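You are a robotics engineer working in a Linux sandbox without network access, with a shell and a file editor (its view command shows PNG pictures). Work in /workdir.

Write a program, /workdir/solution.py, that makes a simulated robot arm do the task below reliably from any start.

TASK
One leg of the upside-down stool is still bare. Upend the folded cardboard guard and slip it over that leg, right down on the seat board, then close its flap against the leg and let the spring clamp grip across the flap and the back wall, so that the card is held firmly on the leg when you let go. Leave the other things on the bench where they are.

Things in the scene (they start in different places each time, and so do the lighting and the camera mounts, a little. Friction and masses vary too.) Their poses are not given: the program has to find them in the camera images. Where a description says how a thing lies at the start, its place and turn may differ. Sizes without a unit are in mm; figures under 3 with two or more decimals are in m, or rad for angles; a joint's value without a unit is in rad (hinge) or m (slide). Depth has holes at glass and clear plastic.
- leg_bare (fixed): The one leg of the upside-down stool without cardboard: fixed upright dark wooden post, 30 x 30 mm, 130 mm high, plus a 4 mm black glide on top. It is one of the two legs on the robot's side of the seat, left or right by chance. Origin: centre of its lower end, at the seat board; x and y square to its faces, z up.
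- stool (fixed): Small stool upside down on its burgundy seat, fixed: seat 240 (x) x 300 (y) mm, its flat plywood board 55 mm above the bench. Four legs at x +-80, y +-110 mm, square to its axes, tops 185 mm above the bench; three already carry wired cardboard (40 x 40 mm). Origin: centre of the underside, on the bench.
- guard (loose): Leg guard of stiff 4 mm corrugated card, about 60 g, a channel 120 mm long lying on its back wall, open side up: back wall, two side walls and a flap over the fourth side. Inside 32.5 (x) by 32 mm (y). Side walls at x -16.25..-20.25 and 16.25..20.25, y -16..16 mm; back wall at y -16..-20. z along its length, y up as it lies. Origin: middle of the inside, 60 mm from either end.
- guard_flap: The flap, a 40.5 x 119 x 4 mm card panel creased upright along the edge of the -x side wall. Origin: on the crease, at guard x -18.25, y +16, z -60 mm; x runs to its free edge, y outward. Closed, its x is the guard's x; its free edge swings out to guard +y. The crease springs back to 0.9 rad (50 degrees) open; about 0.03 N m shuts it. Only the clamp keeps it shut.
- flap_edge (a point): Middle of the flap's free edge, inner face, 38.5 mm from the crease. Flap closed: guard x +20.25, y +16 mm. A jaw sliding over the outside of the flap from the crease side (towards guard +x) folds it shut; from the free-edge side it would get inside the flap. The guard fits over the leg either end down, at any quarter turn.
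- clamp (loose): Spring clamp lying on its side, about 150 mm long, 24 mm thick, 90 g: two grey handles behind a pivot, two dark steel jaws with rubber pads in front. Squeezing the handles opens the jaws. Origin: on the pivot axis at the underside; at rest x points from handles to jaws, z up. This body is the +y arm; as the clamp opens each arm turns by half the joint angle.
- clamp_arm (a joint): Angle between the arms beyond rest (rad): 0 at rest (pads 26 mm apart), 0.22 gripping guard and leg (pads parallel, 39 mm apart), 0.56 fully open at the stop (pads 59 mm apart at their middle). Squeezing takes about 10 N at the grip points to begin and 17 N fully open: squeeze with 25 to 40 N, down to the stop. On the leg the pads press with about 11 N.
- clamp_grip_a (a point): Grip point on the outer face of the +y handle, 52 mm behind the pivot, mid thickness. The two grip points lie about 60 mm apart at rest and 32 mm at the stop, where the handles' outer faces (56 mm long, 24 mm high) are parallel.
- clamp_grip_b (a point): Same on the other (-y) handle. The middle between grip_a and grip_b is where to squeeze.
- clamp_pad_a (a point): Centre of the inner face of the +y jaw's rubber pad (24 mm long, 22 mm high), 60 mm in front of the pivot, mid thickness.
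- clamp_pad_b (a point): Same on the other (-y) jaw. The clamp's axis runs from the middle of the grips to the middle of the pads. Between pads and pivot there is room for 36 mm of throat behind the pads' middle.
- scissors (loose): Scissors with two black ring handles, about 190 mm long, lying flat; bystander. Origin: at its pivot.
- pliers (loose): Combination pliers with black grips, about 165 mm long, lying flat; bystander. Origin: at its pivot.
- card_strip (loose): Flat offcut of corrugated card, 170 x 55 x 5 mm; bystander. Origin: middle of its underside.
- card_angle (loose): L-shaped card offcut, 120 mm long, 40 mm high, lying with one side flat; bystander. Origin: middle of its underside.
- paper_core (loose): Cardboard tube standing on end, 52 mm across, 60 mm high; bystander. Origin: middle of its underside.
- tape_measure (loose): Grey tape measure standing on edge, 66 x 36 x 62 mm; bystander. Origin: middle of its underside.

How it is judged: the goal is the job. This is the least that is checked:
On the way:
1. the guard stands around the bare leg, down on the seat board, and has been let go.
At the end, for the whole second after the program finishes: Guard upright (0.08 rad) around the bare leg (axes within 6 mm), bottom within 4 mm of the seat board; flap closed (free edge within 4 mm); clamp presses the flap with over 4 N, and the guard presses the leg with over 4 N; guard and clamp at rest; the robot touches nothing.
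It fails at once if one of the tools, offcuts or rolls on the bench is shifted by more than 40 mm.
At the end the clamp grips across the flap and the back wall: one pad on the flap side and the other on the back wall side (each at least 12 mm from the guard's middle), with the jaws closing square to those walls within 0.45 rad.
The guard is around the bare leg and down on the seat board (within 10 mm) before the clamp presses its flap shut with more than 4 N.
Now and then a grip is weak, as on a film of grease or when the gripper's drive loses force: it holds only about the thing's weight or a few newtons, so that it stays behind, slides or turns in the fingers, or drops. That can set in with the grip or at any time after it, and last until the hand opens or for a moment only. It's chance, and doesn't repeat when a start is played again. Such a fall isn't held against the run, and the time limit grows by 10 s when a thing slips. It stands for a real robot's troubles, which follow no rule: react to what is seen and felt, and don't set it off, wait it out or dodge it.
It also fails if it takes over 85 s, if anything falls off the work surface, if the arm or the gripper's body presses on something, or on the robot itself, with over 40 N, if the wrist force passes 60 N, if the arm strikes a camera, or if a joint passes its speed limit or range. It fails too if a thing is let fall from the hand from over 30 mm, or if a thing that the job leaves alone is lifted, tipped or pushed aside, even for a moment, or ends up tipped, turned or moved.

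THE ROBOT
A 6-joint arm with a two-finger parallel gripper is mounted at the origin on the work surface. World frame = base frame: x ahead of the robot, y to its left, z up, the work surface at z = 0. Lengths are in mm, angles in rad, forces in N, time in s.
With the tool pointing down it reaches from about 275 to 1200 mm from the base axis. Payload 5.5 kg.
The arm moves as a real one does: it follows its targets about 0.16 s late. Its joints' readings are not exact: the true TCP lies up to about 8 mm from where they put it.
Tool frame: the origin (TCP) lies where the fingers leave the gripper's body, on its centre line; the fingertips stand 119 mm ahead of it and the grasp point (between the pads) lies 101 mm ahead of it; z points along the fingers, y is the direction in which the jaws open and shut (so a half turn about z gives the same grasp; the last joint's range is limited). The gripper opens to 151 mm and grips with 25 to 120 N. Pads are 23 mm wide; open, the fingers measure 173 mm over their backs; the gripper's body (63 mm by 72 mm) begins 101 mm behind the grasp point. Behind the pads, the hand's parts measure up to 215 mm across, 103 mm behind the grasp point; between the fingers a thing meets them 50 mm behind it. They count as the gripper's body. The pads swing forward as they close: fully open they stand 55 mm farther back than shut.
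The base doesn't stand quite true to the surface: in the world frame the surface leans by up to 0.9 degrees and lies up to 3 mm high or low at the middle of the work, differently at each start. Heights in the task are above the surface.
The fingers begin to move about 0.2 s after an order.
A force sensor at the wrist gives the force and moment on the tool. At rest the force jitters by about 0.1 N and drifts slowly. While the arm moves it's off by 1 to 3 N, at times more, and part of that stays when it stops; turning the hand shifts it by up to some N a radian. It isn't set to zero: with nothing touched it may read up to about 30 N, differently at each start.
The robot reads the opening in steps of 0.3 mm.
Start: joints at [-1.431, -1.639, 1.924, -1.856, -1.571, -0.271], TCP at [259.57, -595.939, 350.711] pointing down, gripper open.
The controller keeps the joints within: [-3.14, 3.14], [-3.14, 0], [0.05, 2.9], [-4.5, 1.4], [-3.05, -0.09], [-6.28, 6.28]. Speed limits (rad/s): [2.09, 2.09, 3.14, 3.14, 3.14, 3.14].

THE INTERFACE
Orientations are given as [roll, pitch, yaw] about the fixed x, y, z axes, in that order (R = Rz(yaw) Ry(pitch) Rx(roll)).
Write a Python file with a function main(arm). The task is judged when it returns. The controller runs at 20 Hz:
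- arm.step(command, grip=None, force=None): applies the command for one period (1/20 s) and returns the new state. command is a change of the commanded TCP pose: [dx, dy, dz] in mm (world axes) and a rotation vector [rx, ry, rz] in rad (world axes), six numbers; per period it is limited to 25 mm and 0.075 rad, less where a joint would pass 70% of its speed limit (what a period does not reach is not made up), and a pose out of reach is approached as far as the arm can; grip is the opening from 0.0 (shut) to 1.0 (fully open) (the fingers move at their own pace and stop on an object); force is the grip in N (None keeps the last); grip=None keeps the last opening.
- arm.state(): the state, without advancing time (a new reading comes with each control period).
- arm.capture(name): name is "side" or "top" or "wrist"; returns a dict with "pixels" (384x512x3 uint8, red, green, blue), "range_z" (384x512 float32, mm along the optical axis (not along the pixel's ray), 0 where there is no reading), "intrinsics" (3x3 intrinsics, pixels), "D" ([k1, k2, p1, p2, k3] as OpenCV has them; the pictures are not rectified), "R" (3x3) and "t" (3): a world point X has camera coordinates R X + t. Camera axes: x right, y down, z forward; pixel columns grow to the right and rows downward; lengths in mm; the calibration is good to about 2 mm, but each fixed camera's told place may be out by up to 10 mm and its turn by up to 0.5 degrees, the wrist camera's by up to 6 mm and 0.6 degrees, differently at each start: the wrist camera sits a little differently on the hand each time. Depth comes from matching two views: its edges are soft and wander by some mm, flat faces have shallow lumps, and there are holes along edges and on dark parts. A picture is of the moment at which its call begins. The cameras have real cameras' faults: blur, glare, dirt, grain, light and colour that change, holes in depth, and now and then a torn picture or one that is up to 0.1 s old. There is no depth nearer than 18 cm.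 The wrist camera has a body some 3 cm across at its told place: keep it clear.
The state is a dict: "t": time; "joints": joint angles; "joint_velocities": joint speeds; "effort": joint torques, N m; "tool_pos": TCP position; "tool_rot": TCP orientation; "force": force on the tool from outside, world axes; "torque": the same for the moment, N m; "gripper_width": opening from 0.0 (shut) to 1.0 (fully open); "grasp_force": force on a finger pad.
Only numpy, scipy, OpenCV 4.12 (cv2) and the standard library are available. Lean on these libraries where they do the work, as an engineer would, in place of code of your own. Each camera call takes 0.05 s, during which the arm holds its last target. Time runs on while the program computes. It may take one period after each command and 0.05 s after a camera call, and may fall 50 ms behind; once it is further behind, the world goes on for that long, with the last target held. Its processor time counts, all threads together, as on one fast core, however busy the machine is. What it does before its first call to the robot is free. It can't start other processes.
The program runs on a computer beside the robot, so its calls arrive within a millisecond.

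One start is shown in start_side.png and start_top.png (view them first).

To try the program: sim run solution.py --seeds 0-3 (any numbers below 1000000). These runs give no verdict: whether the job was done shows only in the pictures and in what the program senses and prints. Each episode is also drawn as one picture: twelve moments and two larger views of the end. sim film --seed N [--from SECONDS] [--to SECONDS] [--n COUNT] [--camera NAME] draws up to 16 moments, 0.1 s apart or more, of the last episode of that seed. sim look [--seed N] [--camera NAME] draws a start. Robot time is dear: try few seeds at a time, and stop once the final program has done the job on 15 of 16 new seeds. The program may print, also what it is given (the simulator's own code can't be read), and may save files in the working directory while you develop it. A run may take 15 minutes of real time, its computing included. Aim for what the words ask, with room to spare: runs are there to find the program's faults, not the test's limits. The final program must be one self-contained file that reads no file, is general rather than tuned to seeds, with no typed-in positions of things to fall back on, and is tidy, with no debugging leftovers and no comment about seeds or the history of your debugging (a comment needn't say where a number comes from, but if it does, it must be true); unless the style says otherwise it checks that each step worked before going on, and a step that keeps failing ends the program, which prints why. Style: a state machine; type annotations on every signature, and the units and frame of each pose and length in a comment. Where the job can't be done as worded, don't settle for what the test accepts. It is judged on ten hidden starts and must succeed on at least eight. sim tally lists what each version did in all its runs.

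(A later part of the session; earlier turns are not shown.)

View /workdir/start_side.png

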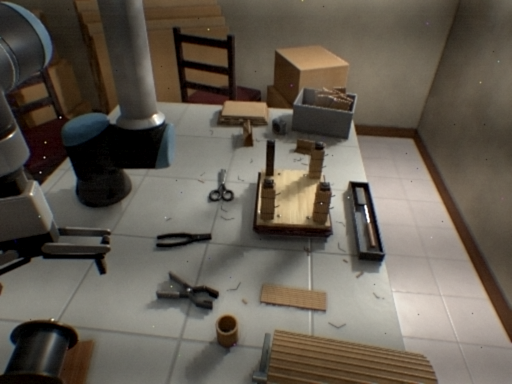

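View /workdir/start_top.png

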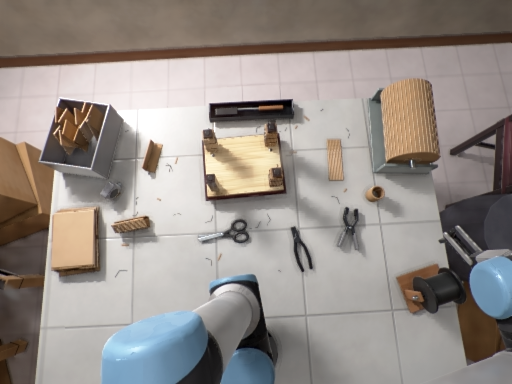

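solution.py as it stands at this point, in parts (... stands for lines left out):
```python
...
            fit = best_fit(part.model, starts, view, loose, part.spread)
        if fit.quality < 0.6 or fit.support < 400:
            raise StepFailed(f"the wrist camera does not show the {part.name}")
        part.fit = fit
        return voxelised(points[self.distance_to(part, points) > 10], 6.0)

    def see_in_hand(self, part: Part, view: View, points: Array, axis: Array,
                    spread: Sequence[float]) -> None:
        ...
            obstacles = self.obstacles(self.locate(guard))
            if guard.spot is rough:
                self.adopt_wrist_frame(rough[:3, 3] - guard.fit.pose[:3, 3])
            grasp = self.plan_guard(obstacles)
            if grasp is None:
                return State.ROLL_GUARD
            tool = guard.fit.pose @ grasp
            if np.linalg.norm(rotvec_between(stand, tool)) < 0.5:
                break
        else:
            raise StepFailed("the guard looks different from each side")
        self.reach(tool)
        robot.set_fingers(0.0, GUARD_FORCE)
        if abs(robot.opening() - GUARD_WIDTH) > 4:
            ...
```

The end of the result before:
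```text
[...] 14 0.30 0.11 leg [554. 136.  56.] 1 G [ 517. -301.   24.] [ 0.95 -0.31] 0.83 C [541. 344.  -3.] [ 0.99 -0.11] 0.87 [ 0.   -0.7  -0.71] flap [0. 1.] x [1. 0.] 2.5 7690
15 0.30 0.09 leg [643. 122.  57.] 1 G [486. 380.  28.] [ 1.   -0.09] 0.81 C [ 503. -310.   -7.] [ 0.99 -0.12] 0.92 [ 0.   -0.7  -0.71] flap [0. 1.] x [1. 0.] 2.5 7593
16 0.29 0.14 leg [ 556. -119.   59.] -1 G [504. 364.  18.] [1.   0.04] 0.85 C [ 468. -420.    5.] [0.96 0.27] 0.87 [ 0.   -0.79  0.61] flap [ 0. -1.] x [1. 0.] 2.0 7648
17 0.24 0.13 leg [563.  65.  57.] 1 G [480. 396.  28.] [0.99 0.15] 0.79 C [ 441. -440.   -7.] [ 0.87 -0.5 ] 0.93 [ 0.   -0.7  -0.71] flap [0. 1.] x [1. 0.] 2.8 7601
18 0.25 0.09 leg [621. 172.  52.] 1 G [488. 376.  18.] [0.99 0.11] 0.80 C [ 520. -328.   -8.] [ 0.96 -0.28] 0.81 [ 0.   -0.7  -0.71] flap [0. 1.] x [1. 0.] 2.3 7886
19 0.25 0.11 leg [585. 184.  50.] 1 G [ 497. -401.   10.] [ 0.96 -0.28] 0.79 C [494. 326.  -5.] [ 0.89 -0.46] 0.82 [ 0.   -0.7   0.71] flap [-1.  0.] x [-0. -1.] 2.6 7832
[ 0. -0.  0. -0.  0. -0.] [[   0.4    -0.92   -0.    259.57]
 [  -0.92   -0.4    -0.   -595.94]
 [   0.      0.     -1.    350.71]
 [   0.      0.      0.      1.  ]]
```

```bash
cd /workdir; cat > mk.py <<'E'
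import sys
extra=open(sys.argv[1]).read() if len(sys.argv)>1 else ''
open('dev.py','w').write(open('solution.py').read()+'''
import pickle,time,sys,traceback
np.set_printoptions(precision=2,suppress=True,linewidth=170)
LOG={'steps':[],'views':[],'fits':[]}
class Proxy:
    def __init__(s,a): s.a=a; s.hook=None
    def state(s): return s.a.state()
    def step(s,c,grip=None,force=None):
        if s.hook: grip,force=s.hook(grip,force)
        r=s.a.step(c,grip=grip,force=force); LOG['steps'].append((r,TASK.robot.target,grip)); return r
    def capture(s,n):
        s.last=s.a.capture(n); return s.last
_view=Robot.view
def view(self,name,frames=3):
    v=_view(self,name,frames); LOG['views'].append(dict(t=self.state['t'],name=name,depth=v.depth.astype(np.float32),camera=v.camera,K=v.intrinsics,D=v.distortion,rgb=self.arm.last['pixels'],tool=self.pose(),w=self.opening())); return v
Robot.view=view
_fit=fit_model
def fit_model(model,start,view,points,spread,gates=(25,9,4),budget=500):
    f=_fit(model,start,view,points,spread,gates,budget)
    if budget>100:
        d=inv(start.pose)@f.pose
        LOG['fits'].append((len(LOG['views'])-1,model(f.joint).poses,model(f.joint).halves,f.pose))
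        if TASK.robot.state['t']>1: print('      fit %-11s d'%model.__name__,d[:3,3],'deg',np.degrees(rotvec_between(np.eye(4),d)),'j %.2f n %d q %.2f'%(f.joint,f.support,f.quality))
    return f
def main(arm):
    global TASK
    TASK=Task(Proxy(arm))
    try:
        setup(TASK); TASK.run()
    finally:
        print('cam',TASK.robot.camera_error,'top',TASK.top_error,'t',TASK.robot.state['t'])
        n='d/run_%d.pkl'%int(time.time()*1000); print(n); pickle.dump(LOG,open(n,'wb'))
def setup(T): pass
'''+extra)
E
cat > go.sh <<'E'
#!/bin/bash
python3 mk.py $2; sim run dev.py --seeds $1 > o.txt 2>&1
python3 - <<'P'
import re,os
t=open('o.txt').read()
for b in re.split(r'(?m)^(?=seed \d+: )',t):
    m=re.match(r'seed (\d+):.*?(d/run_\d+.pkl)',b,re.S)
    if m: os.rename(m[2],'d/r%s.pkl'%m[1])
P
cat o.txt
E
chmod +x go.sh
cat > show.py <<'E'
import sys,pickle,cv2,numpy as np,itertools
L=pickle.load(open('d/r%s.pkl'%sys.argv[1],'rb'))
idx=[int(a) for a in sys.argv[2:]] or range(1,len(L['views']))
ims=[]
C=np.array(list(itertools.product((-1,1),repeat=3)));Ed=[(i,j) for i in range(8) for j in range(i) if abs(C[i]-C[j]).sum()==2]
for i in idx:
    v=L['views'][i]; im=v['rgb'][...,::-1].copy(); im=cv2.convertScaleAbs(im,alpha=min(2.5,120/im.mean())); im[np.isnan(v['depth'])]=im[np.isnan(v['depth'])]*0.8+np.array([40,0,0])
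    k=1.25; im=cv2.resize(im,None,fx=k,fy=k)
    for n,(j,ps,hs,T) in enumerate(L['fits']):
        if j!=i: continue
        for p,h in zip(ps,hs):
            M=np.linalg.inv(v['camera'])@T@p; P=(C*h)@M[:3,:3].T+M[:3,3]
            if P[:,2].min()<50 or abs(P[:,:2]/P[:,2:]).max()>1.2: continue
            u=(cv2.projectPoints(P,np.zeros(3),np.zeros(3),v['K'],v['D'])[0][:,0]+.5)*k-.5
            for a,b in Ed: cv2.line(im,tuple((u[a]*16).astype(int)),tuple((u[b]*16).astype(int)),[(0,255,0),(0,255,255),(255,0,255)][n%3],1,cv2.LINE_AA,4)
    cv2.putText(im,'%d t=%.1f'%(i,v['t']),(5,20),0,.6,(0,0,255),2); ims.append(im)
while len(ims)%3: ims.append(ims[0]*0)
cv2.imwrite('v.png',np.vstack([np.hstack(ims[i:i+3]) for i in range(0,len(ims),3)]))
E
cat > tr.py <<'E'
import sys,pickle,numpy as np
np.set_printoptions(precision=1,suppress=True,linewidth=170)
L=pickle.load(open('d/r%s.pkl'%sys.argv[1],'rb')); a,b=map(float,sys.argv[2:4]); k=int(sys.argv[4]) if len(sys.argv)>4 else 1
S=[x for x in L['steps'] if a<=x[0]['t']<=b]; f0=S[0][0]['force']; m0=S[0][0]['torque']
for s,T,g in S[::k]: print('%.2f'%s['t'],s['tool_pos'],T[:3,3]-s['tool_pos'],'F',s['force']-f0,'M',(s['torque']-m0)*10,'w %.1f gf %.1f'%(s['gripper_width']*151,s['grasp_force']),'' if g is None else round(g*151))
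E
time ./go.sh 3; python3 show.py 3
```

View /workdir/v.png

```text
seed 3: ran (14.54 s, 0.74 s of it while the program computed)
  peaks (forces smoothed over 0.04 s; joint_speed as a share of its limit): {'wrist_N': 2.7, 'joint_speed': 0.36}
  printed:
      0.0 s  SURVEY
      0.9 s  PICK_GUARD
          fit guard_shape d [-7.41 -8.53 -4.94] deg [ 2.26 -1.1  -0.19] j 0.86 n 2958 q 0.95
          fit guard_shape d [ 3.15 -1.06  7.03] deg [-0.86  0.73  4.09] j 0.83 n 3412 q 0.99
          fit guard_shape d [-4.46 -0.76 -7.35] deg [-0.05  0.25 -1.21] j 0.83 n 3550 q 0.98
     13.0 s  PICK_GUARD failed: the guard looks different from each side
     13.0 s  RECOVER
    Done: the guard is clamped on the leg.
    cam [ 0.1   0.81 -4.71] top [ 5.61 -7.1   8.38] t 12.975
    d/run_1799216517835.pkl
seed 3 drawn, picture: /workdir/pics/film_24_3.png
1 run

real	0m25.275s
user	0m0.063s
sys	0m0.024s
```

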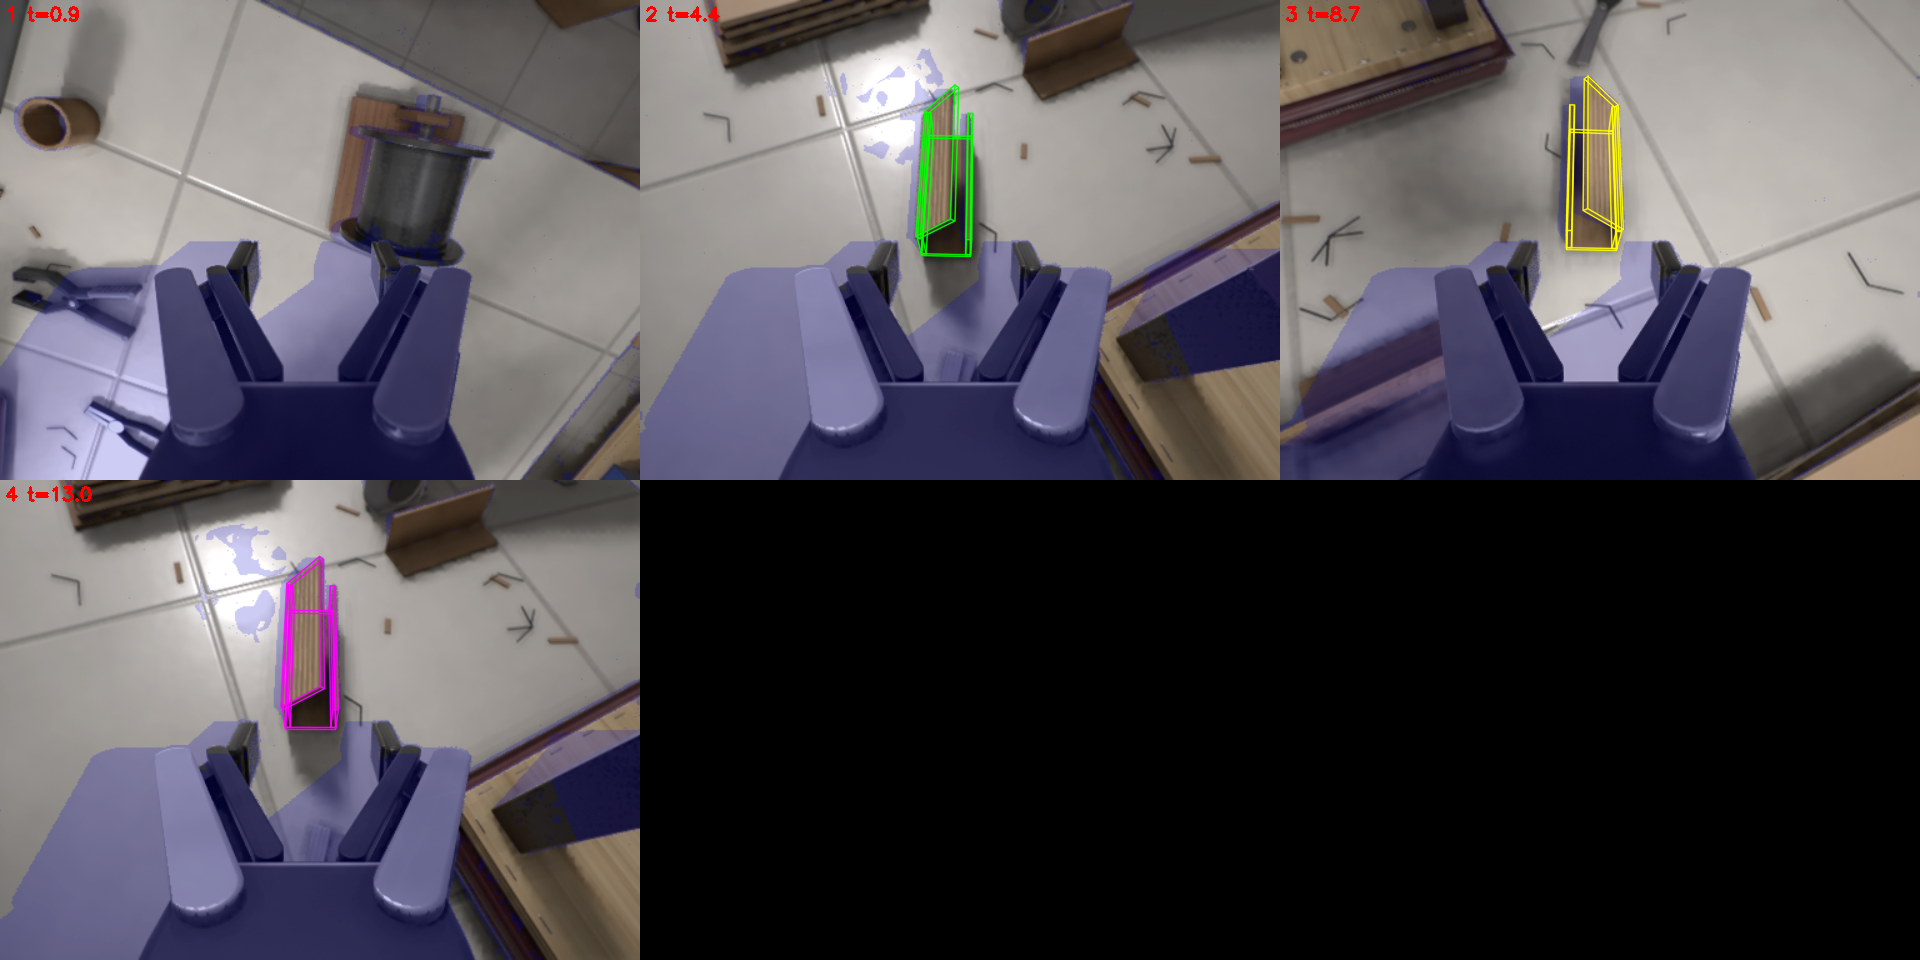

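```bash
cd /workdir; python3 - <<'E'
s=open('solution.py').read()
s=s.replace('''            grasp = self.plan_guard(obstacles)
            if grasp is None:
                return State.ROLL_GUARD
            tool = guard.fit.pose @ grasp
            if np.linalg.norm(rotvec_between(stand, tool)) < 0.5:
                break
        else:
            raise StepFailed("the guard looks different from each side")
''','''            if grasp is not None:
                tool = guard.fit.pose @ grasp
                print("gap", self.room([tool], GUARD_OPENING, obstacles))
                if (np.linalg.norm(rotvec_between(stand, tool)) < 0.3
                        and self.room([tool], GUARD_OPENING, obstacles)[0] > 1):
                    break
            grasp = self.plan_guard(obstacles)
            if grasp is None:
                return State.ROLL_GUARD
        else:
            raise StepFailed("no clear way to the guard")
''')
s=s.replace('''        part.fit = fit
        return voxelised(points[self.distance_to(part, points) > 10], 6.0)
''','''        part.fit = self.levelled(part, fit, view, loose)
        others = points[self.distance_to(part, points) > 10]
        crowd = cKDTree(others).query(voxelised(others, 6.0), 8)[0][:, -1] < 4.0
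        return voxelised(others, 6.0)[crowd]

    def levelled(self, part: Part, fit: Fit, view: View, points: Array) -> Fit:
        """If a part nearly lies flat on one of its faces, refit it lying flat."""
        normal = fit_bench(view.points(), self.bench)[:3, 2]
        up = normal @ fit.pose[:3, :3]
        axis = int(np.abs(up).argmax())
        tilt = np.cross(np.sign(up[axis]) * np.eye(3)[axis], up)
        if np.linalg.norm(tilt) > 0.12:
            return fit
        spread = [5, 5, 5, 0.003, 0.003, 0.003, 0.1]
        spread[3 + axis] = 0.1
        return fit_model(part.model, replace(fit, pose=fit.pose @ turn(tilt)), view, points,
                         spread, (6, 3))
''')
open('solution.py','w').write(s)
E
./go.sh 3; python3 show.py 3
```

View /workdir/v.png

```text
seed 3: ran (35.58 s, 1.98 s of it while the program computed)
  peaks (forces smoothed over 0.04 s; joint_speed as a share of its limit): {'wrist_N': 30.33, 'joint_speed': 0.48}
  printed:
      0.0 s  SURVEY
      1.1 s  PICK_GUARD
          fit guard_shape d [ -8.69 -10.25  -4.68] deg [ 1.32 -0.35  4.82] j 0.79 n 3061 q 0.98
          fit guard_shape d [-0.18 -0.08 -0.07] deg [ 0.01 -0.03  0.14] j 0.84 n 3037 q 0.98
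    gap (np.float64(28.379638882622054), np.float64(0.43230008038389417))
      7.7 s  ALIGN_GUARD
          fit guard_shape d [-0.65 -0.18 -0.02] deg [-0.63  0.45  0.16] j 0.73 n 7364 q 1.00
          fit <lambda>    d [ 1.78 -7.82  0.44] deg [-0.19  0.44 -0.21] j 0.00 n 21120 q 0.97
          fit leg_shape   d [-0.04 -0.06  0.  ] deg [ 0. -0. -0.] j 0.00 n 2081 q 0.99
          fit guard_shape d [-0.22 -0.16 -2.05] deg [ 0.06 -0.08  0.15] j 0.73 n 7334 q 0.99
          fit leg_shape   d [-0.05  0.26  0.  ] deg [ 0. -0. -0.] j 0.00 n 2246 q 0.99
     12.3 s  LOWER_GUARD
     17.9 s  CHECK_GUARD
          fit <lambda>    d [0.1  0.24 0.59] deg [-0.1  -0.03  0.15] j 0.00 n 22898 q 0.85
          fit guard_shape d [ 0.55 -1.85  0.62] deg [-0.05  0.1   1.33] j 0.87 n 3640 q 0.97
     17.9 s  PICK_CLAMP
          fit clamp_shape d [ 1.61  4.47 -3.84] deg [0.76 2.2  0.77] j 0.01 n 2992 q 0.98
          fit clamp_shape d [ 0.18 -0.35 -0.02] deg [0.05 0.95 0.19] j 0.01 n 2917 q 0.96
     25.0 s  ALIGN_CLAMP
          fit clamp_shape d [ 1.53 -0.44 -0.78] deg [-0.07  0.64 -0.05] j 0.57 n 5472 q 0.97
          fit <lambda>    d [-2.14  4.34 -3.82] deg [ 0.65  0.27 -0.31] j 0.00 n 22619 q 0.93
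          fit guard_shape d [ 0.4  -1.66  0.28] deg [-0.32  0.98  0.  ] j 0.93 n 458 q 0.89
     29.7 s  SET_CLAMP
     33.9 s  CHECK_CLAMP
          fit <lambda>    d [-0.23  0.87  0.19] deg [0.09 0.01 0.26] j 0.00 n 31434 q 0.93
          fit clamp_shape d [-4.05  0.58 -1.16] deg [-0.45  0.38  0.04] j 0.24 n 1788 q 0.98
    FINAL [ 1.03  0.71 -1.56] 0.23726050864550408 0.9765155652648826 1788 [-0.01  0.01  0.  ]
    Done: the guard is clamped on the leg.
    cam [ 0.09  0.79 -4.56] top [ 7.11 -7.4  10.13] t 33.875
    d/run_1799216617092.pkl
seed 3 drawn, picture: /workdir/pics/film_25_3.png
1 run
```

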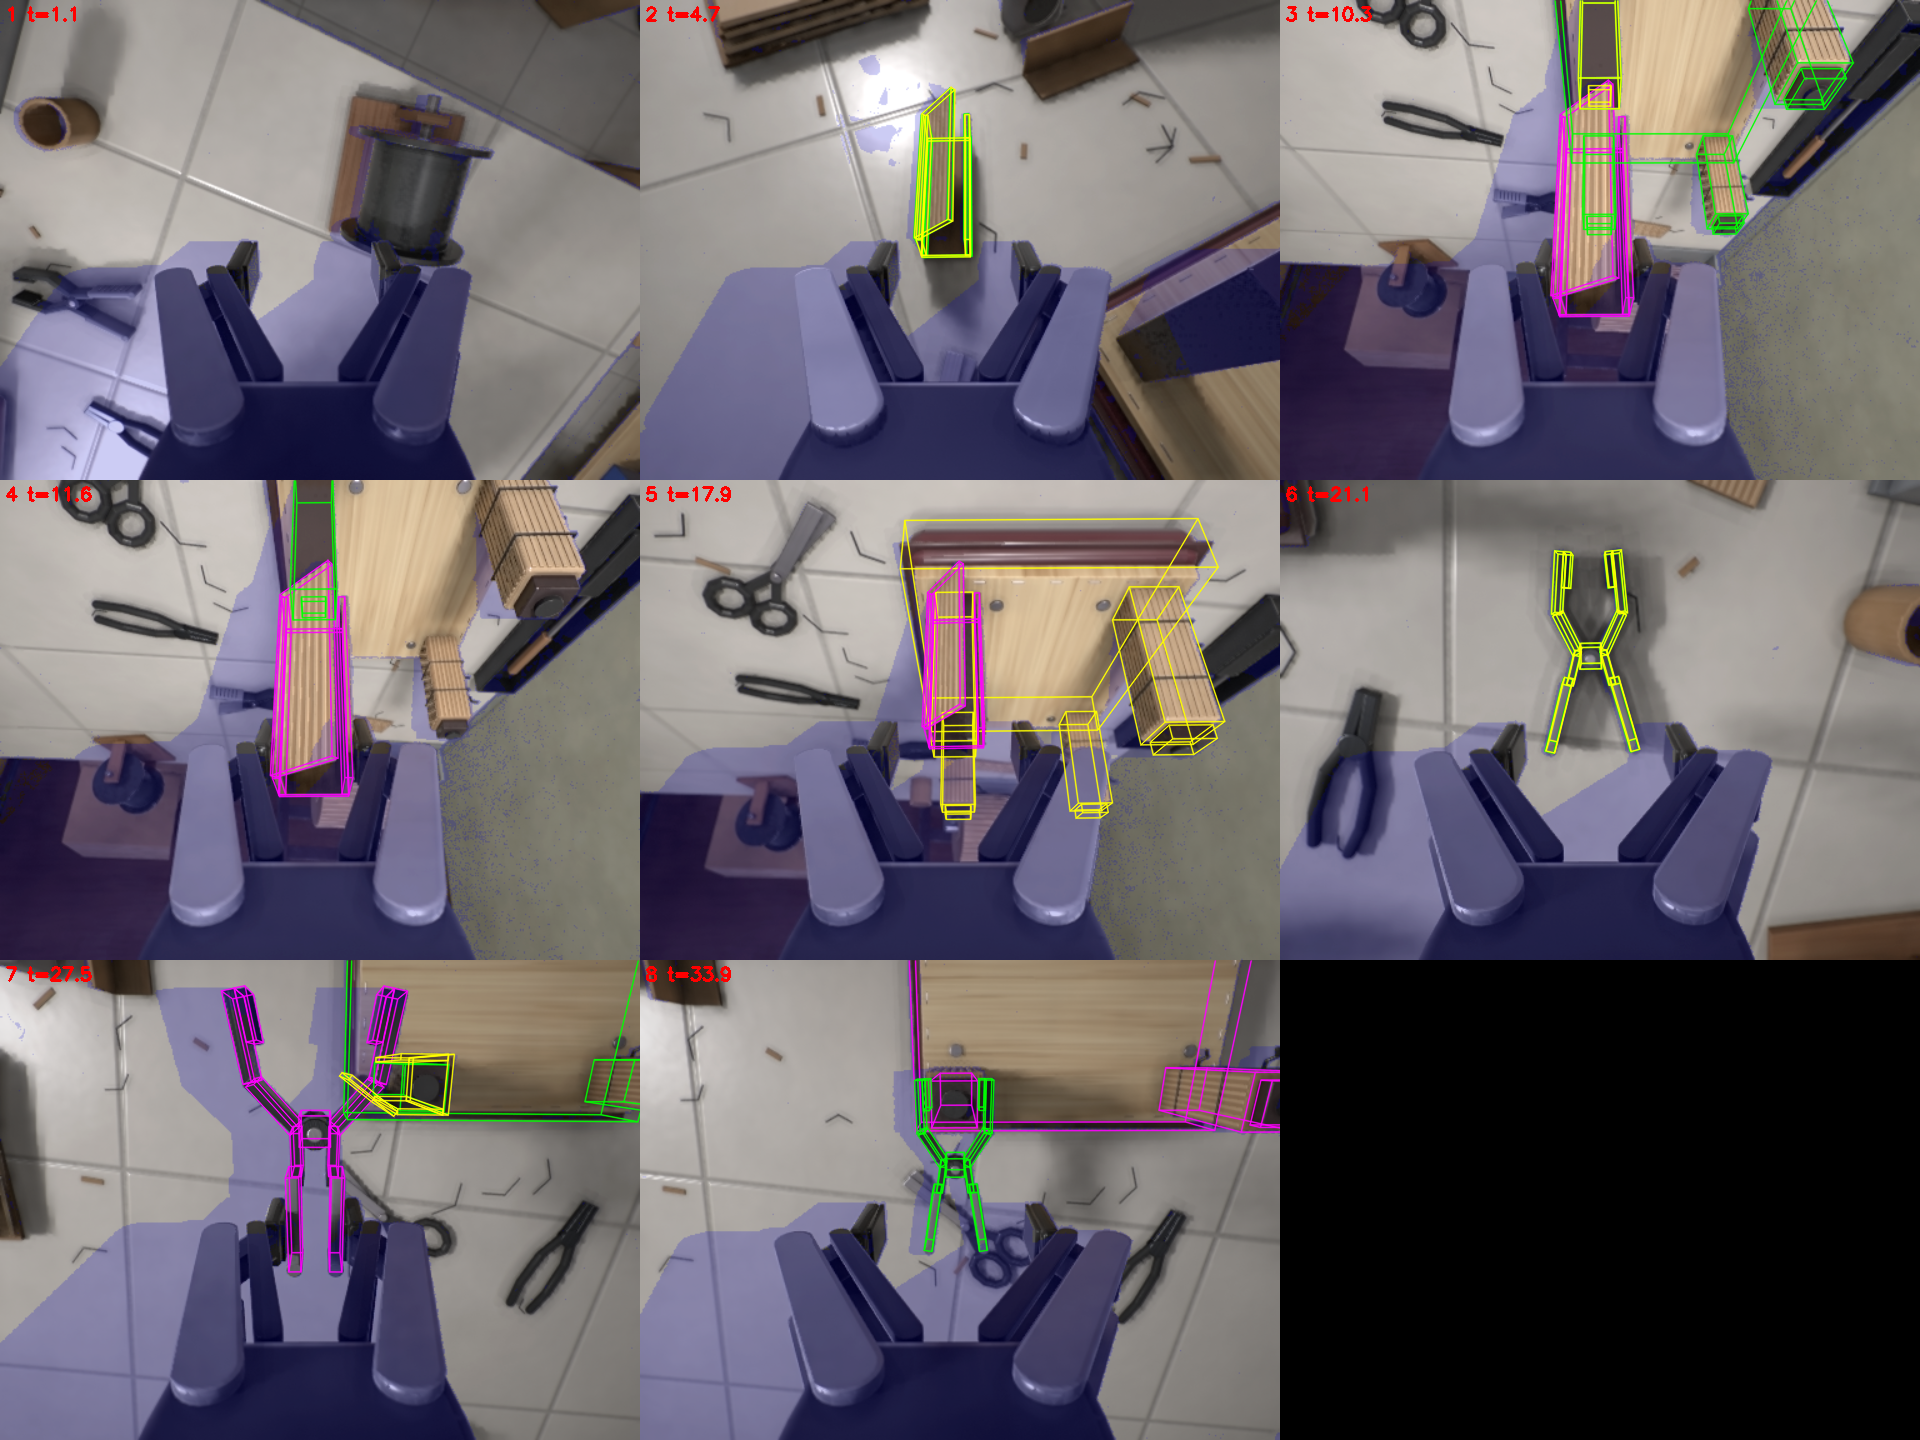

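View /workdir/pics/film_25_3.png

```bash
cd /workdir; python3 tr.py 3 6.2 7.9 2; echo; python3 tr.py 3 12.3 15.5 3;  python3 tr.py 3 15.5 17 1; echo; python3 tr.py 3 22.6 25.1; echo; python3 tr.py 3 29.7 32.8 2
```

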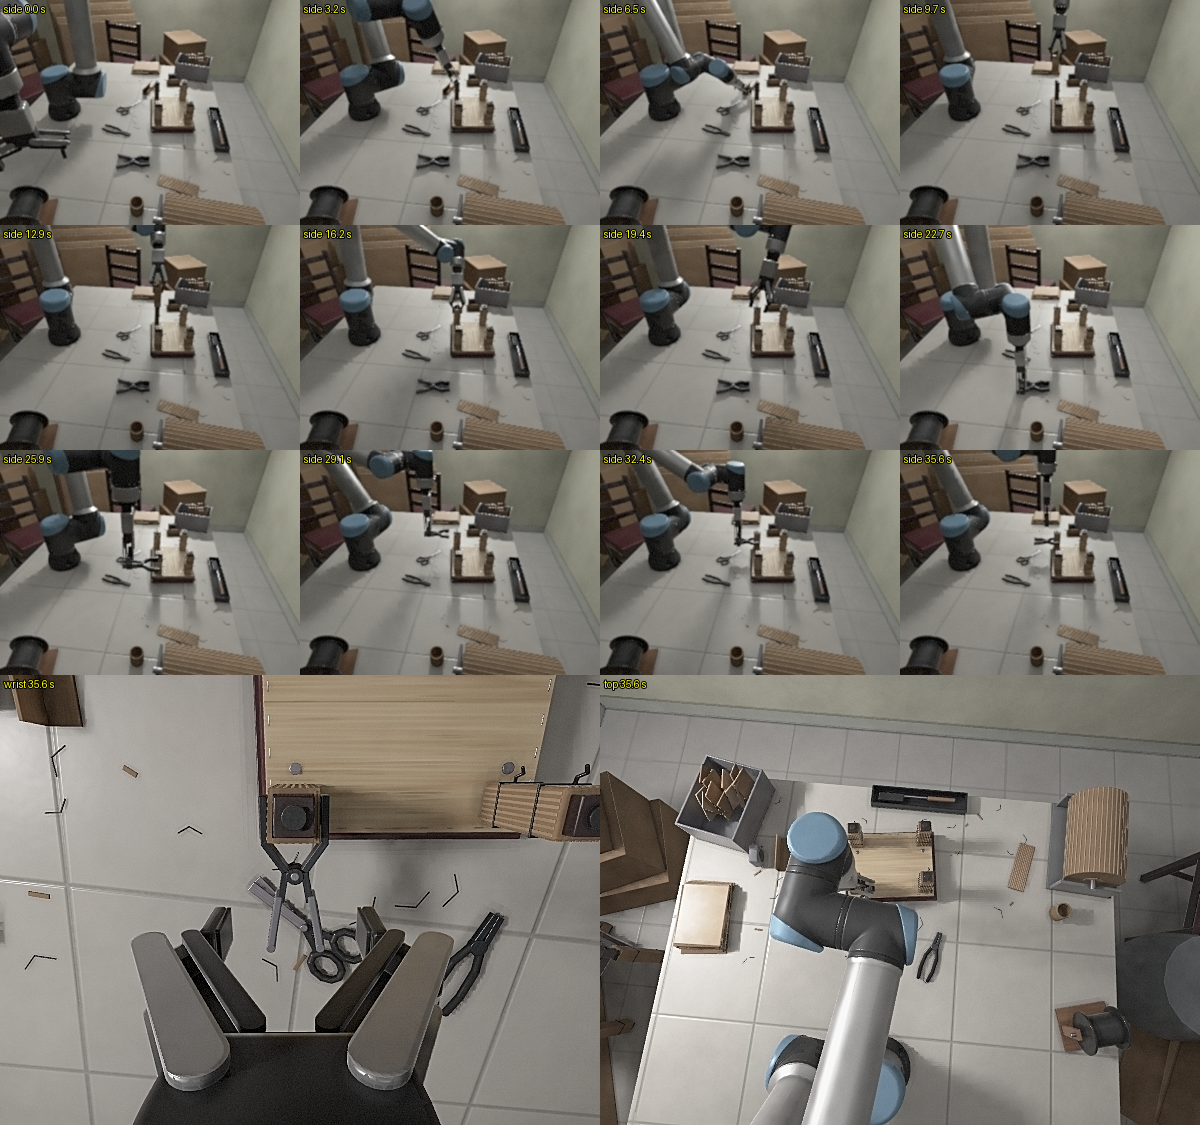

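```text
6.20 [433.3 196.9  93.7] [ 0.4  0.8 -0.7] F [0. 0. 0.] M [0. 0. 0.] w 66.0 gf 0.0 
6.30 [433.7 197.8  92.8] [ 0.5  1.2 -1.2] F [-0.  -0.   0.4] M [ 0.1 -0.1 -0.1] w 66.0 gf 0.0 
6.40 [434.4 199.4  91.2] [ 0.8  2.3 -2.4] F [ 0.4  0.7 -0.5] M [-0.1 -0.  -0. ] w 66.0 gf 0.0 
6.50 [435.2 201.7  88.8] [ 0.9  2.7 -2.8] F [-0.2  0.3  0.2] M [0.  0.  0.1] w 66.0 gf 0.0 
6.60 [436.  203.9  86.4] [ 0.6  1.8 -1.9] F [0.3 0.6 0.6] M [ 0.  -0.1 -0. ] w 66.0 gf 0.0 
6.70 [436.4 205.1  85.2] [ 0.3  0.6 -0.6] F [-0.1  0.7 -0.1] M [ 0. -0.  0.] w 66.0 gf 0.0 
6.80 [436.5 205.5  84.8] [ 0.1  0.2 -0.2] F [-0.1  0.1 -0.1] M [0.1 0.1 0.1] w 66.0 gf 0.0 0
6.90 [436.6 205.7  84.6] [ 0.  0. -0.] F [-0.1  0.2 -0.2] M [ 0.  -0.1 -0. ] w 66.0 gf 0.0 0
7.00 [436.6 205.7  84.6] [ 0.  0. -0.] F [ 0.   0.3 -0.1] M [-0.  -0.1  0.1] w 59.8 gf 0.0 0
7.10 [436.6 205.7  84.6] [ 0.  0. -0.] F [-0.2  0.4 -0.1] M [-0.1 -0.1  0.1] w 43.6 gf 0.0 0
7.20 [436.9 205.7  84.8] [-0.3  0.  -0.2] F [-0.3  0.   3.9] M [ 9.5 -4.   0.4] w 39.9 gf 29.9 0
7.30 [436.9 205.7  84.8] [-0.3  0.  -0.2] F [0.5 0.5 2.7] M [ 8.  -4.9 -0.9] w 39.9 gf 30.0 
7.40 [436.5 205.7  86.5] [0.1 0.  5.6] F [-0.3  0.4 -2.7] M [-3.5  1.4  0.1] w 39.9 gf 30.4 
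7.50 [436.5 205.7  94.4] [ 0.1  0.  12.7] F [ 1.3  0.3 -1.6] M [-3.  1.  0.] w 39.9 gf 30.4 
7.60 [436.8 205.6 106.8] [-0.1  0.1 13.6] F [-0.2  0.  -0.1] M [-1.4  0.5  0. ] w 39.9 gf 30.4 
7.70 [436.9 205.6 117.4] [-0.3  0.1  7.2] F [ 0.  -0.3 -0.2] M [-0.7  0.1 -0.2] w 39.9 gf 30.4 
7.80 [436.7 205.6 124.6] [-0.1  0.1  8.9] F [-0.5 -1.3 -1.4] M [-3.   1.2  0. ] w 39.9 gf 30.4 
7.90 [436.6 205.6 136.2] [-0.   0.1 18.4] F [-1.1 -0.4 -1. ] M [-4.1  1.7  0.1] w 39.9 gf 30.4 

12.30 [538.2 194.  353.7] [0.  0.  0.1] F [0. 0. 0.] M [0. 0. 0.] w 39.9 gf 30.5 
12.45 [538.2 194.  353.7] [ 0.  -0.   0.1] F [ 0.1 -0.1  0.1] M [ 0.   0.  -0.1] w 39.9 gf 30.5 
12.60 [538.2 194.  353.7] [ 0.  -0.   0.1] F [0.1 0.  0.2] M [ 0.  0. -0.] w 39.9 gf 30.5 
12.75 [538.3 194.  353.5] [ 0.  -0.  -0.6] F [ 0.1 -0.3  0.2] M [-0.2  0.1 -0.1] w 39.9 gf 30.5 
12.90 [538.3 194.  351.8] [ 0.  -0.  -1.6] F [ 0.4  0.4 -0. ] M [-0.1 -0.1 -0.1] w 39.9 gf 30.5 
13.05 [538.3 193.9 349.2] [ 0.  -0.  -1.8] F [0.2 0.1 0.1] M [ 0.   0.  -0.1] w 39.9 gf 30.5 
13.20 [538.3 193.9 346.6] [ 0.1  0.  -1.8] F [-0.4  0.2  0.3] M [-0.4  1.3 -1. ] w 39.9 gf 30.5 
13.35 [538.3 193.9 343.9] [ 0.1  0.  -1.8] F [-0.4 -0.3  0.8] M [-0.6  1.9 -1.3] w 39.9 gf 30.5 
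13.50 [538.4 193.9 341.2] [ 0.1  0.  -1.7] F [0.  0.5 0.3] M [-0.7  2.  -1.4] w 39.9 gf 30.5 
13.65 [538.4 193.9 339.2] [ 0.1  0.  -0.5] F [ 0.2  0.2 -0. ] M [-0.3  1.4 -1. ] w 39.9 gf 30.5 
13.80 [538.4 193.9 338.3] [ 0.1 -0.  -2.3] F [-1.6 -0.2  1.9] M [-2.6  4.8 -3.4] w 39.9 gf 30.5 
13.95 [538.5 193.9 332.9] [ 0.1 -0.  -5.2] F [-1.4  0.1  1. ] M [-1.9  4.5 -3.3] w 39.9 gf 30.5 
14.10 [538.5 193.8 325.1] [ 0.2 -0.  -5.6] F [-2.   0.3  0.6] M [-1.7  4.4 -3.3] w 39.9 gf 30.5 
14.25 [538.6 193.8 316.9] [ 0.2 -0.  -5.6] F [-1.7 -0.1  0.3] M [-2.   5.4 -3.7] w 39.9 gf 30.5 
14.40 [538.7 193.7 308.6] [ 0.2 -0.  -5.6] F [-1.6 -0.3  0.9] M [-2.4  6.2 -4.4] w 39.9 gf 30.5 
14.55 [538.8 193.7 300.4] [ 0.2 -0.  -5.6] F [-2.1 -0.2  0.8] M [-2.7  7.1 -5. ] w 39.9 gf 30.5 
14.70 [538.9 193.6 292.1] [ 0.2  0.  -5.6] F [-2.6  0.   1.2] M [-3.1  8.  -5.6] w 39.9 gf 30.5 
14.85 [539.  193.6 283.8] [ 0.3  0.  -5.6] F [-3.  -1.3  1.7] M [-3.5  8.8 -6.3] w 39.9 gf 30.6 
15.00 [539.  193.6 275.6] [ 0.3  0.  -5.6] F [-2.7 -0.4  0.8] M [-3.9  9.7 -6.9] w 39.9 gf 30.6 
15.15 [539.1 193.5 267.3] [ 0.3  0.  -5.6] F [-2.1  0.   2.3] M [-4.2 10.4 -7.4] w 39.9 gf 30.6 
15.30 [539.2 193.5 259.1] [ 0.3  0.  -5.6] F [-3.2 -1.2  1.2] M [-4.3 11.  -7.8] w 39.9 gf 30.6 
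15.45 [539.3 193.4 250.8] [ 0.3  0.  -5.5] F [-3.6 -0.4  1.7] M [-4.7 11.3 -8.1] w 39.9 gf 30.6 
15.50 [539.3 193.4 248. ] [ 0.3  0.  -5.5] F [0. 0. 0.] M [0. 0. 0.] w 39.9 gf 30.6 
15.55 [539.3 193.4 245.3] [ 0.3  0.  -5.5] F [-0.  -0.2 -0.8] M [-0.1  0.2 -0.1] w 39.9 gf 30.6 
15.60 [539.3 193.4 242.5] [ 0.3  0.  -5.5] F [-0.7  0.2 -0.9] M [ 0.1  0.5 -0.4] w 39.9 gf 30.6 
15.65 [539.3 193.4 239.8] [ 0.4  0.  -5.5] F [0.2 0.3 0.6] M [ 0.1  0.8 -0.7] w 39.9 gf 30.6 
15.70 [539.4 193.3 237. ] [ 0.4  0.  -5.5] F [ 0.3 -0.5 -0.3] M [ 0.1  1.1 -0.9] w 39.9 gf 30.7 
15.75 [539.4 193.3 234.3] [ 0.4  0.  -5.5] F [-1.  -0.2  0.1] M [ 0.   1.4 -1.3] w 39.9 gf 30.7 
15.80 [539.4 193.3 231.5] [ 0.4  0.  -5.5] F [-0.9 -0.  -0.2] M [ 0.2  1.9 -1.7] w 39.9 gf 30.7 
15.85 [539.4 193.3 228.8] [ 0.4  0.  -5.5] F [-1.8  0.1 -1. ] M [ 0.7  1.8 -1.6] w 39.9 gf 30.8 
15.90 [539.4 193.3 226.3] [ 0.4  0.1 -3.8] F [-1.2  0.3 -0.8] M [ 1.8 -0.1 -0.2] w 39.9 gf 30.8 
15.95 [539.4 193.3 224.5] [ 0.4  0.1 -2.7] F [-0.4  0.3 -0.3] M [ 1.9 -0.5 -0. ] w 39.9 gf 30.8 
16.00 [539.4 193.3 223.1] [ 0.3  0.1 -2.1] F [-0.4 -0.  -0.5] M [ 1.6 -0.1 -0.3] w 39.9 gf 30.8 
16.05 [539.4 193.3 222. ] [ 0.3  0.1 -1.7] F [-1.3  0.1 -0.9] M [ 1.3  0.2 -0.6] w 39.9 gf 30.8 
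16.10 [539.4 193.3 221. ] [ 0.3  0.1 -1.5] F [-1.3  0.4 -0.8] M [ 1.   0.6 -0.9] w 39.9 gf 30.8 
16.15 [539.4 193.3 220.2] [ 0.3  0.1 -1.4] F [-1.2  0.2 -0.1] M [ 1.   0.9 -1. ] w 39.9 gf 30.8 
16.20 [539.4 193.3 219.4] [ 0.3  0.1 -1.4] F [-1.   0.3  0.1] M [ 1.   0.6 -0.9] w 39.9 gf 30.8 
16.25 [539.4 193.3 218.6] [ 0.3  0.1 -1.4] F [-0.9  0.2  0.6] M [ 1.   0.5 -0.8] w 39.9 gf 30.8 
16.30 [539.6 193.2 218.2] [ 0.1  0.1 -1.7] F [-6.8  4.5 15.9] M [-27.2  14.9 -15.1] w 39.9 gf 32.6 
16.35 [539.8 193.3 217.9] [-0.1 -0.  -2.2] F [-13.7   7.6  26.3] M [-47.   30.5 -32.4] w 39.9 gf 33.8 
16.40 [539.8 193.3 218. ] [-0.2 -0.1  0.2] F [-12.4   5.7  21.7] M [-39.7  26.9 -28.3] w 39.9 gf 33.3 66
16.45 [539.7 193.4 218.1] [-0.1 -0.1  0.1] F [-6.   4.2 12. ] M [-19.2  11.9 -12.7] w 39.9 gf 32.2 66
16.50 [539.6 193.4 218.2] [-0.  -0.1  0. ] F [-3.2  3.4  7.2] M [-8.9  4.3 -5.5] w 39.9 gf 31.6 66
16.55 [539.6 193.4 218.2] [-0.  -0.1 -0. ] F [-1.5  3.1  4.7] M [-3.1 -0.3 -1.1] w 39.9 gf 31.4 66
16.60 [539.5 193.3 218.1] [ 0.1 -0.1  0.1] F [ 2.3  0.4 -0.9] M [  3.  -11.9   8.2] w 46.1 gf 0.0 66
16.65 [539.6 193.3 218.1] [ 0.  -0.   0.1] F [ 2.4  0.3 -0.6] M [  3.  -11.8   8.3] w 54.2 gf 0.0 66
16.70 [539.6 193.3 218.1] [ 0. -0.  0.] F [ 2.4  0.3 -0.5] M [  3.1 -11.8   8.2] w 62.3 gf 0.0 66
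16.75 [539.6 193.3 218.1] [ 0. -0.  0.] F [ 2.5  0.2 -0.8] M [  3.1 -11.8   8.2] w 65.7 gf 0.0 66
16.80 [539.6 193.3 218.2] [-0. -0.  0.] F [ 2.5  0.2 -1. ] M [  3.1 -11.8   8.2] w 66.0 gf 0.0 66
16.85 [539.6 193.3 218.2] [ 0. -0.  0.] F [ 2.4  0.2 -0.9] M [  3.  -11.7   8.2] w 66.0 gf 0.0 66
16.90 [539.6 193.3 218.2] [ 0. -0. -0.] F [ 2.5  0.1 -1. ] M [  3.1 -11.8   8.3] w 66.0 gf 0.0 
16.95 [539.5 193.4 218.3] [-0.   0.8  0.9] F [ 2.2  0.2 -1. ] M [  3.  -11.8   8.2] w 66.0 gf 0.0 
17.00 [539.4 194.  218.9] [-0.2  2.2  2.3] F [ 2.7 -0.3 -1.3] M [  3.  -11.8   8.2] w 66.0 gf 0.0 

22.64 [ 437.4 -336.4  113.3] [ 0.1 -0.1 -1.9] F [0. 0. 0.] M [0. 0. 0.] w 80.0 gf 0.0 
22.69 [ 437.4 -336.4  112.4] [ 0.1 -0.1 -1. ] F [-0.4 -0.2  0.5] M [-0.   0.  -0.1] w 80.0 gf 0.0 
22.74 [ 437.4 -336.4  111.8] [ 0.  -0.  -1.1] F [0.4 0.3 0.4] M [-0.  -0.1  0.1] w 80.0 gf 0.0 
22.79 [ 437.4 -336.5  111.2] [-0.   0.  -1.8] F [0.1 0.4 0.4] M [-0.  -0.1  0. ] w 80.0 gf 0.0 
22.84 [ 437.4 -336.5  110.2] [-0.1  0.1 -2.8] F [-0.   0.1  0.2] M [-0.  -0.1  0.1] w 80.0 gf 0.0 
22.89 [ 437.4 -336.5  108.9] [-0.1  0.1 -3.4] F [-0.6  0.2  0.5] M [-0.  -0.1 -0.1] w 80.0 gf 0.0 
22.94 [ 437.4 -336.5  107.2] [-0.1  0.1 -3.8] F [ 0.1 -0.2  1.3] M [-0.  -0.1  0. ] w 80.0 gf 0.0 
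22.99 [ 437.4 -336.4  105.4] [-0.1  0.1 -4. ] F [ 0.2 -0.4 -0.1] M [-0.  -0.2 -0. ] w 80.0 gf 0.0 
23.04 [ 437.3 -336.4  103.6] [-0.1  0.1 -3.5] F [ 0.6  0.1 -0. ] M [-0.1 -0.1  0. ] w 80.0 gf 0.0 
23.09 [ 437.3 -336.3  102.1] [-0.   0.  -2.6] F [-0.4  0.3 -0.6] M [ 0.  -0.1 -0. ] w 80.0 gf 0.0 
23.14 [ 437.2 -336.3  100.9] [ 0.  -0.  -1.5] F [-0.3 -0.2 -0. ] M [ 0. -0. -0.] w 80.0 gf 0.0 
23.19 [ 437.2 -336.3  100.2] [ 0.  -0.  -0.8] F [-0.1  0.3 -0.2] M [ 0.1 -0.1  0. ] w 80.0 gf 0.0 
23.24 [ 437.2 -336.3   99.9] [ 0.  -0.  -0.4] F [-0.1  0.4 -0.1] M [ 0. -0.  0.] w 80.0 gf 0.0 
23.29 [ 437.2 -336.3   99.7] [ 0.  -0.  -0.2] F [-0.   0.2 -0. ] M [-0.  -0.2  0.1] w 80.0 gf 0.0 76
23.34 [ 437.2 -336.3   99.7] [ 0.  -0.   0.8] F [ 0.3 -0.1 -0.1] M [ 0.  -0.1  0. ] w 80.0 gf 0.0 73
23.39 [ 437.2 -336.3  100.1] [ 0.1 -0.1  1.4] F [ 0.2  0.  -0. ] M [-0.1 -0.  -0. ] w 80.0 gf 0.0 69
23.44 [ 437.3 -336.3  100.7] [ 0.1 -0.1  1.6] F [ 0.1  0.3 -0.3] M [-0.1 -0.1  0. ] w 80.0 gf 0.0 65
23.49 [ 437.3 -336.3  101.5] [ 0.  -0.   1.7] F [-0.1  0.1 -0.2] M [ 0.1 -0.1  0.1] w 76.6 gf 0.0 61
23.54 [ 437.3 -336.3  102.3] [ 0.  -0.   1.7] F [-0.   0.1 -0.3] M [0.1 0.  0. ] w 72.9 gf 0.0 58
23.59 [ 437.3 -336.4  103.1] [ 0.  -0.   1.7] F [-0.2  0.  -0.4] M [ 0.  0. -0.] w 69.1 gf 0.0 54
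23.64 [ 437.3 -336.4  103.9] [ 0.  -0.   1.6] F [-0.1  0.1 -0.4] M [-0.3  0.4 -0.1] w 65.4 gf 7.8 50
23.69 [ 437.3 -336.4  104.6] [ 0.  -0.   1.5] F [-0.5 -0.1 -0.3] M [-0.  -0.1  0.1] w 62.0 gf 9.2 46
23.74 [ 437.4 -336.4  105.3] [ 0.  -0.   1.4] F [-0.2  0.4  0.2] M [ 0.1 -0.1  0. ] w 58.2 gf 9.9 43
23.79 [ 437.4 -336.4  106. ] [0.  0.  1.3] F [-0.3  0.4  0.3] M [ 0.5 -0.1 -0. ] w 54.5 gf 10.5 39
23.84 [ 437.4 -336.4  106.6] [-0.   0.   1.1] F [-0.3  0.8  0.7] M [ 0.8 -0.1  0.1] w 50.8 gf 11.1 35
23.89 [ 437.4 -336.5  107.2] [-0.  0.  1.] F [0.  0.8 1.2] M [ 1.3 -0.1  0.1] w 47.0 gf 11.7 31
23.94 [ 437.4 -336.5  107.7] [-0.   0.   0.9] F [-0.2  0.8  1.4] M [ 1.6 -0.2  0.1] w 43.3 gf 12.4 28
23.99 [ 437.4 -336.5  108.1] [-0.   0.   0.8] F [-0.4  0.4  1.5] M [ 2.  -0.2  0.1] w 39.5 gf 13.0 24
24.04 [ 437.5 -336.5  108.6] [-0.1  0.1  0.7] F [0.2 0.8 2.4] M [ 2.5 -0.4  0.1] w 35.8 gf 13.7 24
24.09 [ 437.5 -336.6  109. ] [-0.1  0.1  0.3] F [-0.1  0.8  5.3] M [ 3.6 -0.3  0.2] w 32.1 gf 15.5 24
24.14 [ 437.7 -336.8  109.4] [-0.3  0.3 -0.2] F [0.2 0.7 3.9] M [ 3.  -2.7  0.1] w 30.2 gf 37.7 24
24.19 [ 437.6 -336.7  109.4] [-0.2  0.3 -0.2] F [ 0.4 -0.2  2.6] M [-1.  -3.2 -0.2] w 30.2 gf 37.8 24
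24.24 [ 437.6 -336.7  109.5] [-0.2  0.3 -0.2] F [ 0.3 -0.1  2.5] M [-1.1 -2.9 -0.2] w 30.2 gf 37.8 24
24.29 [ 437.6 -336.7  109.5] [-0.2  0.2 -0.2] F [ 0.1 -0.1  2.3] M [-1.1 -2.8 -0.2] w 30.2 gf 37.8 24
24.34 [ 437.6 -336.7  109.5] [-0.2  0.2 -0.2] F [ 0.3 -0.2  2. ] M [-1.3 -2.8 -0.2] w 30.2 gf 37.8 0
24.39 [ 437.6 -336.7  109.5] [-0.2  0.2 -0.2] F [ 0.3 -0.1  2.1] M [-1.3 -2.8 -0.2] w 30.2 gf 37.8 0
24.44 [ 437.6 -336.7  109.5] [-0.2  0.2 -0.2] F [ 0.2 -0.1  2.3] M [-1.2 -2.8 -0.2] w 30.2 gf 37.9 0
24.49 [ 437.6 -336.7  109.5] [-0.2  0.2 -0.2] F [ 0.1 -0.1  2.3] M [-1.3 -2.9 -0.2] w 30.2 gf 37.9 0
24.54 [ 437.6 -336.7  109.5] [-0.2  0.2 -0.2] F [ 0.3 -0.3  2.1] M [-1.4 -3.  -0.2] w 30.2 gf 37.9 0
24.59 [ 437.6 -336.7  109.5] [-0.2  0.2 -0.2] F [ 0.3 -0.3  2.2] M [-1.3 -2.9 -0.3] w 30.2 gf 37.9 0
24.64 [ 437.6 -336.7  109.5] [-0.2  0.2 -0.2] F [ 0.3 -0.4  1.9] M [-1.2 -2.7 -0.2] w 30.2 gf 37.9 
24.69 [ 437.4 -336.5  109.8] [-0.   0.1  2. ] F [ 0.  -0.2 -1.5] M [-0.2  0.3 -0.1] w 29.9 gf 38.2 
24.74 [ 437.3 -336.3  111.1] [ 0.1 -0.2  5.6] F [-0.1 -0.5 -2.2] M [-0.   0.4 -0. ] w 29.9 gf 38.2 
24.79 [ 437.2 -336.2  114.2] [ 0.2 -0.3 10.1] F [-0.5  0.4 -2.4] M [0.1 0.5 0. ] w 29.9 gf 38.2 
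24.84 [ 437.2 -336.2  119. ] [ 0.2 -0.2 12.8] F [ 0.4  0.2 -3. ] M [-0.   0.4 -0. ] w 29.9 gf 38.2 
24.89 [ 437.3 -336.3  125. ] [ 0.1 -0.1 14.3] F [-0.5  0.2 -1.1] M [-0.   0.4 -0. ] w 29.9 gf 38.2 
24.94 [ 437.4 -336.4  131.4] [ 0.  -0.  13.6] F [-0.4 -0.  -0.1] M [-0.1  0.4  0.1] w 29.9 gf 38.2 
24.99 [ 437.5 -336.5  137.4] [-0.1  0.1 11. ] F [-0.4  1.3  0.4] M [0.  0.3 0.1] w 29.9 gf 38.2 
25.04 [ 437.5 -336.6  142.2] [-0.1  0.2  7.1] F [0.6 0.7 0.9] M [-0.3  0.2 -0.1] w 29.9 gf 38.2 
25.09 [ 437.5 -336.6  145.7] [-0.1  0.2  6.5] F [ 0.3  0.2 -1.1] M [-0.2  0.2 -0.1] w 29.9 gf 38.2 

29.73 [378.5 103.7 214.4] [ 0.1 -0.  -0. ] F [0. 0. 0.] M [0. 0. 0.] w 29.9 gf 38.2 
29.82 [378.5 103.7 214.3] [ 0.1 -0.   0.1] F [-0.  -0.1 -0.1] M [ 0.  -0.  -0.1] w 29.9 gf 38.2 
29.93 [378.6 103.7 214.3] [ 0.1 -0.   0.1] F [ 0.2 -0.3  0.1] M [-0.   0.1 -0.1] w 29.9 gf 38.2 
30.02 [379.1 103.9 214.3] [1.7 0.2 0.1] F [-0.5  0.   0.4] M [-0.2  0.7  0. ] w 29.9 gf 38.2 
30.12 [381.5 104.2 214.3] [3.8 0.5 0.1] F [ 0.  -0.5  0.2] M [-0.1  0.6 -0.1] w 29.9 gf 38.2 
30.23 [385.3 104.7 214.3] [4.5 0.6 0.1] F [-0.4 -0.6  0.2] M [-0.1  0.2 -0. ] w 29.9 gf 38.2 
30.32 [389.5 105.4 214.3] [4.7 0.7 0.1] F [-0.4 -0.7 -0.8] M [-0.1 -0.  -0.1] w 29.9 gf 38.2 
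30.43 [393.9 106.  214.3] [4.7 0.7 0.1] F [ 0.2 -1.3 -0.3] M [-0.1  0.  -0. ] w 29.9 gf 38.2 
30.52 [398.3 106.7 214.3] [4.8 0.7 0.1] F [-0.4 -0.4 -0.9] M [-0.1  0.1 -0.1] w 29.9 gf 38.2 
30.62 [402.8 107.3 214.3] [4.8 0.7 0.1] F [-0.1 -1.   0.2] M [-0.1  0.1 -0.1] w 29.9 gf 38.2 
30.73 [407.2 108.  214.3] [4.8 0.7 0.1] F [ 0.  -0.5  0.7] M [-0.1 -0.  -0.1] w 29.9 gf 38.2 
30.82 [411.7 108.6 214.3] [4.8 0.7 0.1] F [-0.2 -0.   0.7] M [-0.   0.  -0.1] w 29.9 gf 38.2 
30.93 [416.1 109.3 214.3] [4.8 0.7 0.1] F [-0.1 -0.4  0.1] M [0.2 1.3 0.1] w 29.9 gf 38.2 
31.02 [420.6 110.  214.3] [4.8 0.7 0.1] F [-0.4  0.2 -0.2] M [0.4 1.5 0.2] w 29.9 gf 38.2 
31.12 [425.  110.6 214.3] [4.8 0.7 0.1] F [-0.7 -0.1  0.1] M [0.6 1.7 0.3] w 29.9 gf 38.2 
31.23 [429.4 111.3 214.3] [4.7 0.7 0.1] F [-0.5  0.2 -0.4] M [0.8 1.4 0.4] w 29.9 gf 38.2 
31.32 [433.1 111.8 214.3] [2.9 0.4 0.1] F [ 0.3 -0.5 -0.3] M [0.9 0.8 0.4] w 29.9 gf 38.2 
31.43 [435.  112.1 214.3] [1.  0.1 0.1] F [-0.2  0.  -0.1] M [0.9 1.  0.4] w 29.9 gf 38.2 
31.52 [435.6 112.2 214.3] [ 0.4  0.  -0.2] F [-0.4  0.7 -0.3] M [0.9 1.1 0.3] w 29.9 gf 38.2 38
31.62 [435.9 112.2 213.8] [ 0.2 -0.  -0.7] F [-0.4  0.2 -0. ] M [1.3 0.6 0.4] w 29.9 gf 38.2 45
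31.73 [436.  112.3 212.9] [ 0.1 -0.  -1. ] F [0.2 0.4 0.2] M [ 2.8 -0.2  0.8] w 37.4 gf 12.7 53
31.82 [436.  112.3 211.9] [ 0.1 -0.1 -1.3] F [ 0.3 -0.1 -0.3] M [ 1.3 -2.3  0.3] w 45.2 gf 10.9 61
31.93 [436.1 112.3 210.6] [-0.   0.  -1.6] F [ 0.5  0.9 -0.3] M [ 3.6 -2.8  1.1] w 52.9 gf 2.5 68
32.02 [436.1 112.3 209. ] [ 0.   0.  -1.8] F [-0.2 -0.   0.8] M [ 0.  -0.5 -0.1] w 60.4 gf 0.0 76
32.12 [436.1 112.3 207.2] [ 0.   0.  -2.1] F [-0.1 -0.7  1. ] M [ 0.1 -0.5 -0.1] w 68.2 gf 0.0 80
32.23 [436.1 112.3 205.8] [ 0.   0.  -0.7] F [-0.2 -0.3  0.4] M [ 0.  -0.4 -0.1] w 76.0 gf 0.0 80
32.33 [436.1 112.3 205.3] [ 0.  -0.  -0.2] F [-0.2 -0.3  0.4] M [ 0.  -0.4 -0.2] w 80.0 gf 0.0 80
32.42 [436.1 112.3 205.2] [ 0.   0.  -0.1] F [-0.4 -0.4  0.4] M [-0.  -0.5 -0.1] w 80.0 gf 0.0 
32.52 [435.9 112.3 207. ] [ 0.1 -0.   5.6] F [-0.6 -1.2 -1. ] M [-0.  -0.4 -0.1] w 80.0 gf 0.0 
32.62 [435.8 112.2 214.9] [ 0.  -0.1 12.7] F [-0.1 -1.2 -0.4] M [ 0.1 -0.3 -0.1] w 80.0 gf 0.0 
32.73 [435.9 112.1 227.4] [-0.2 -0.1 13.6] F [ 0.8 -0.5  0.9] M [ 0.  -0.5 -0.1] w 80.0 gf 0.0
```

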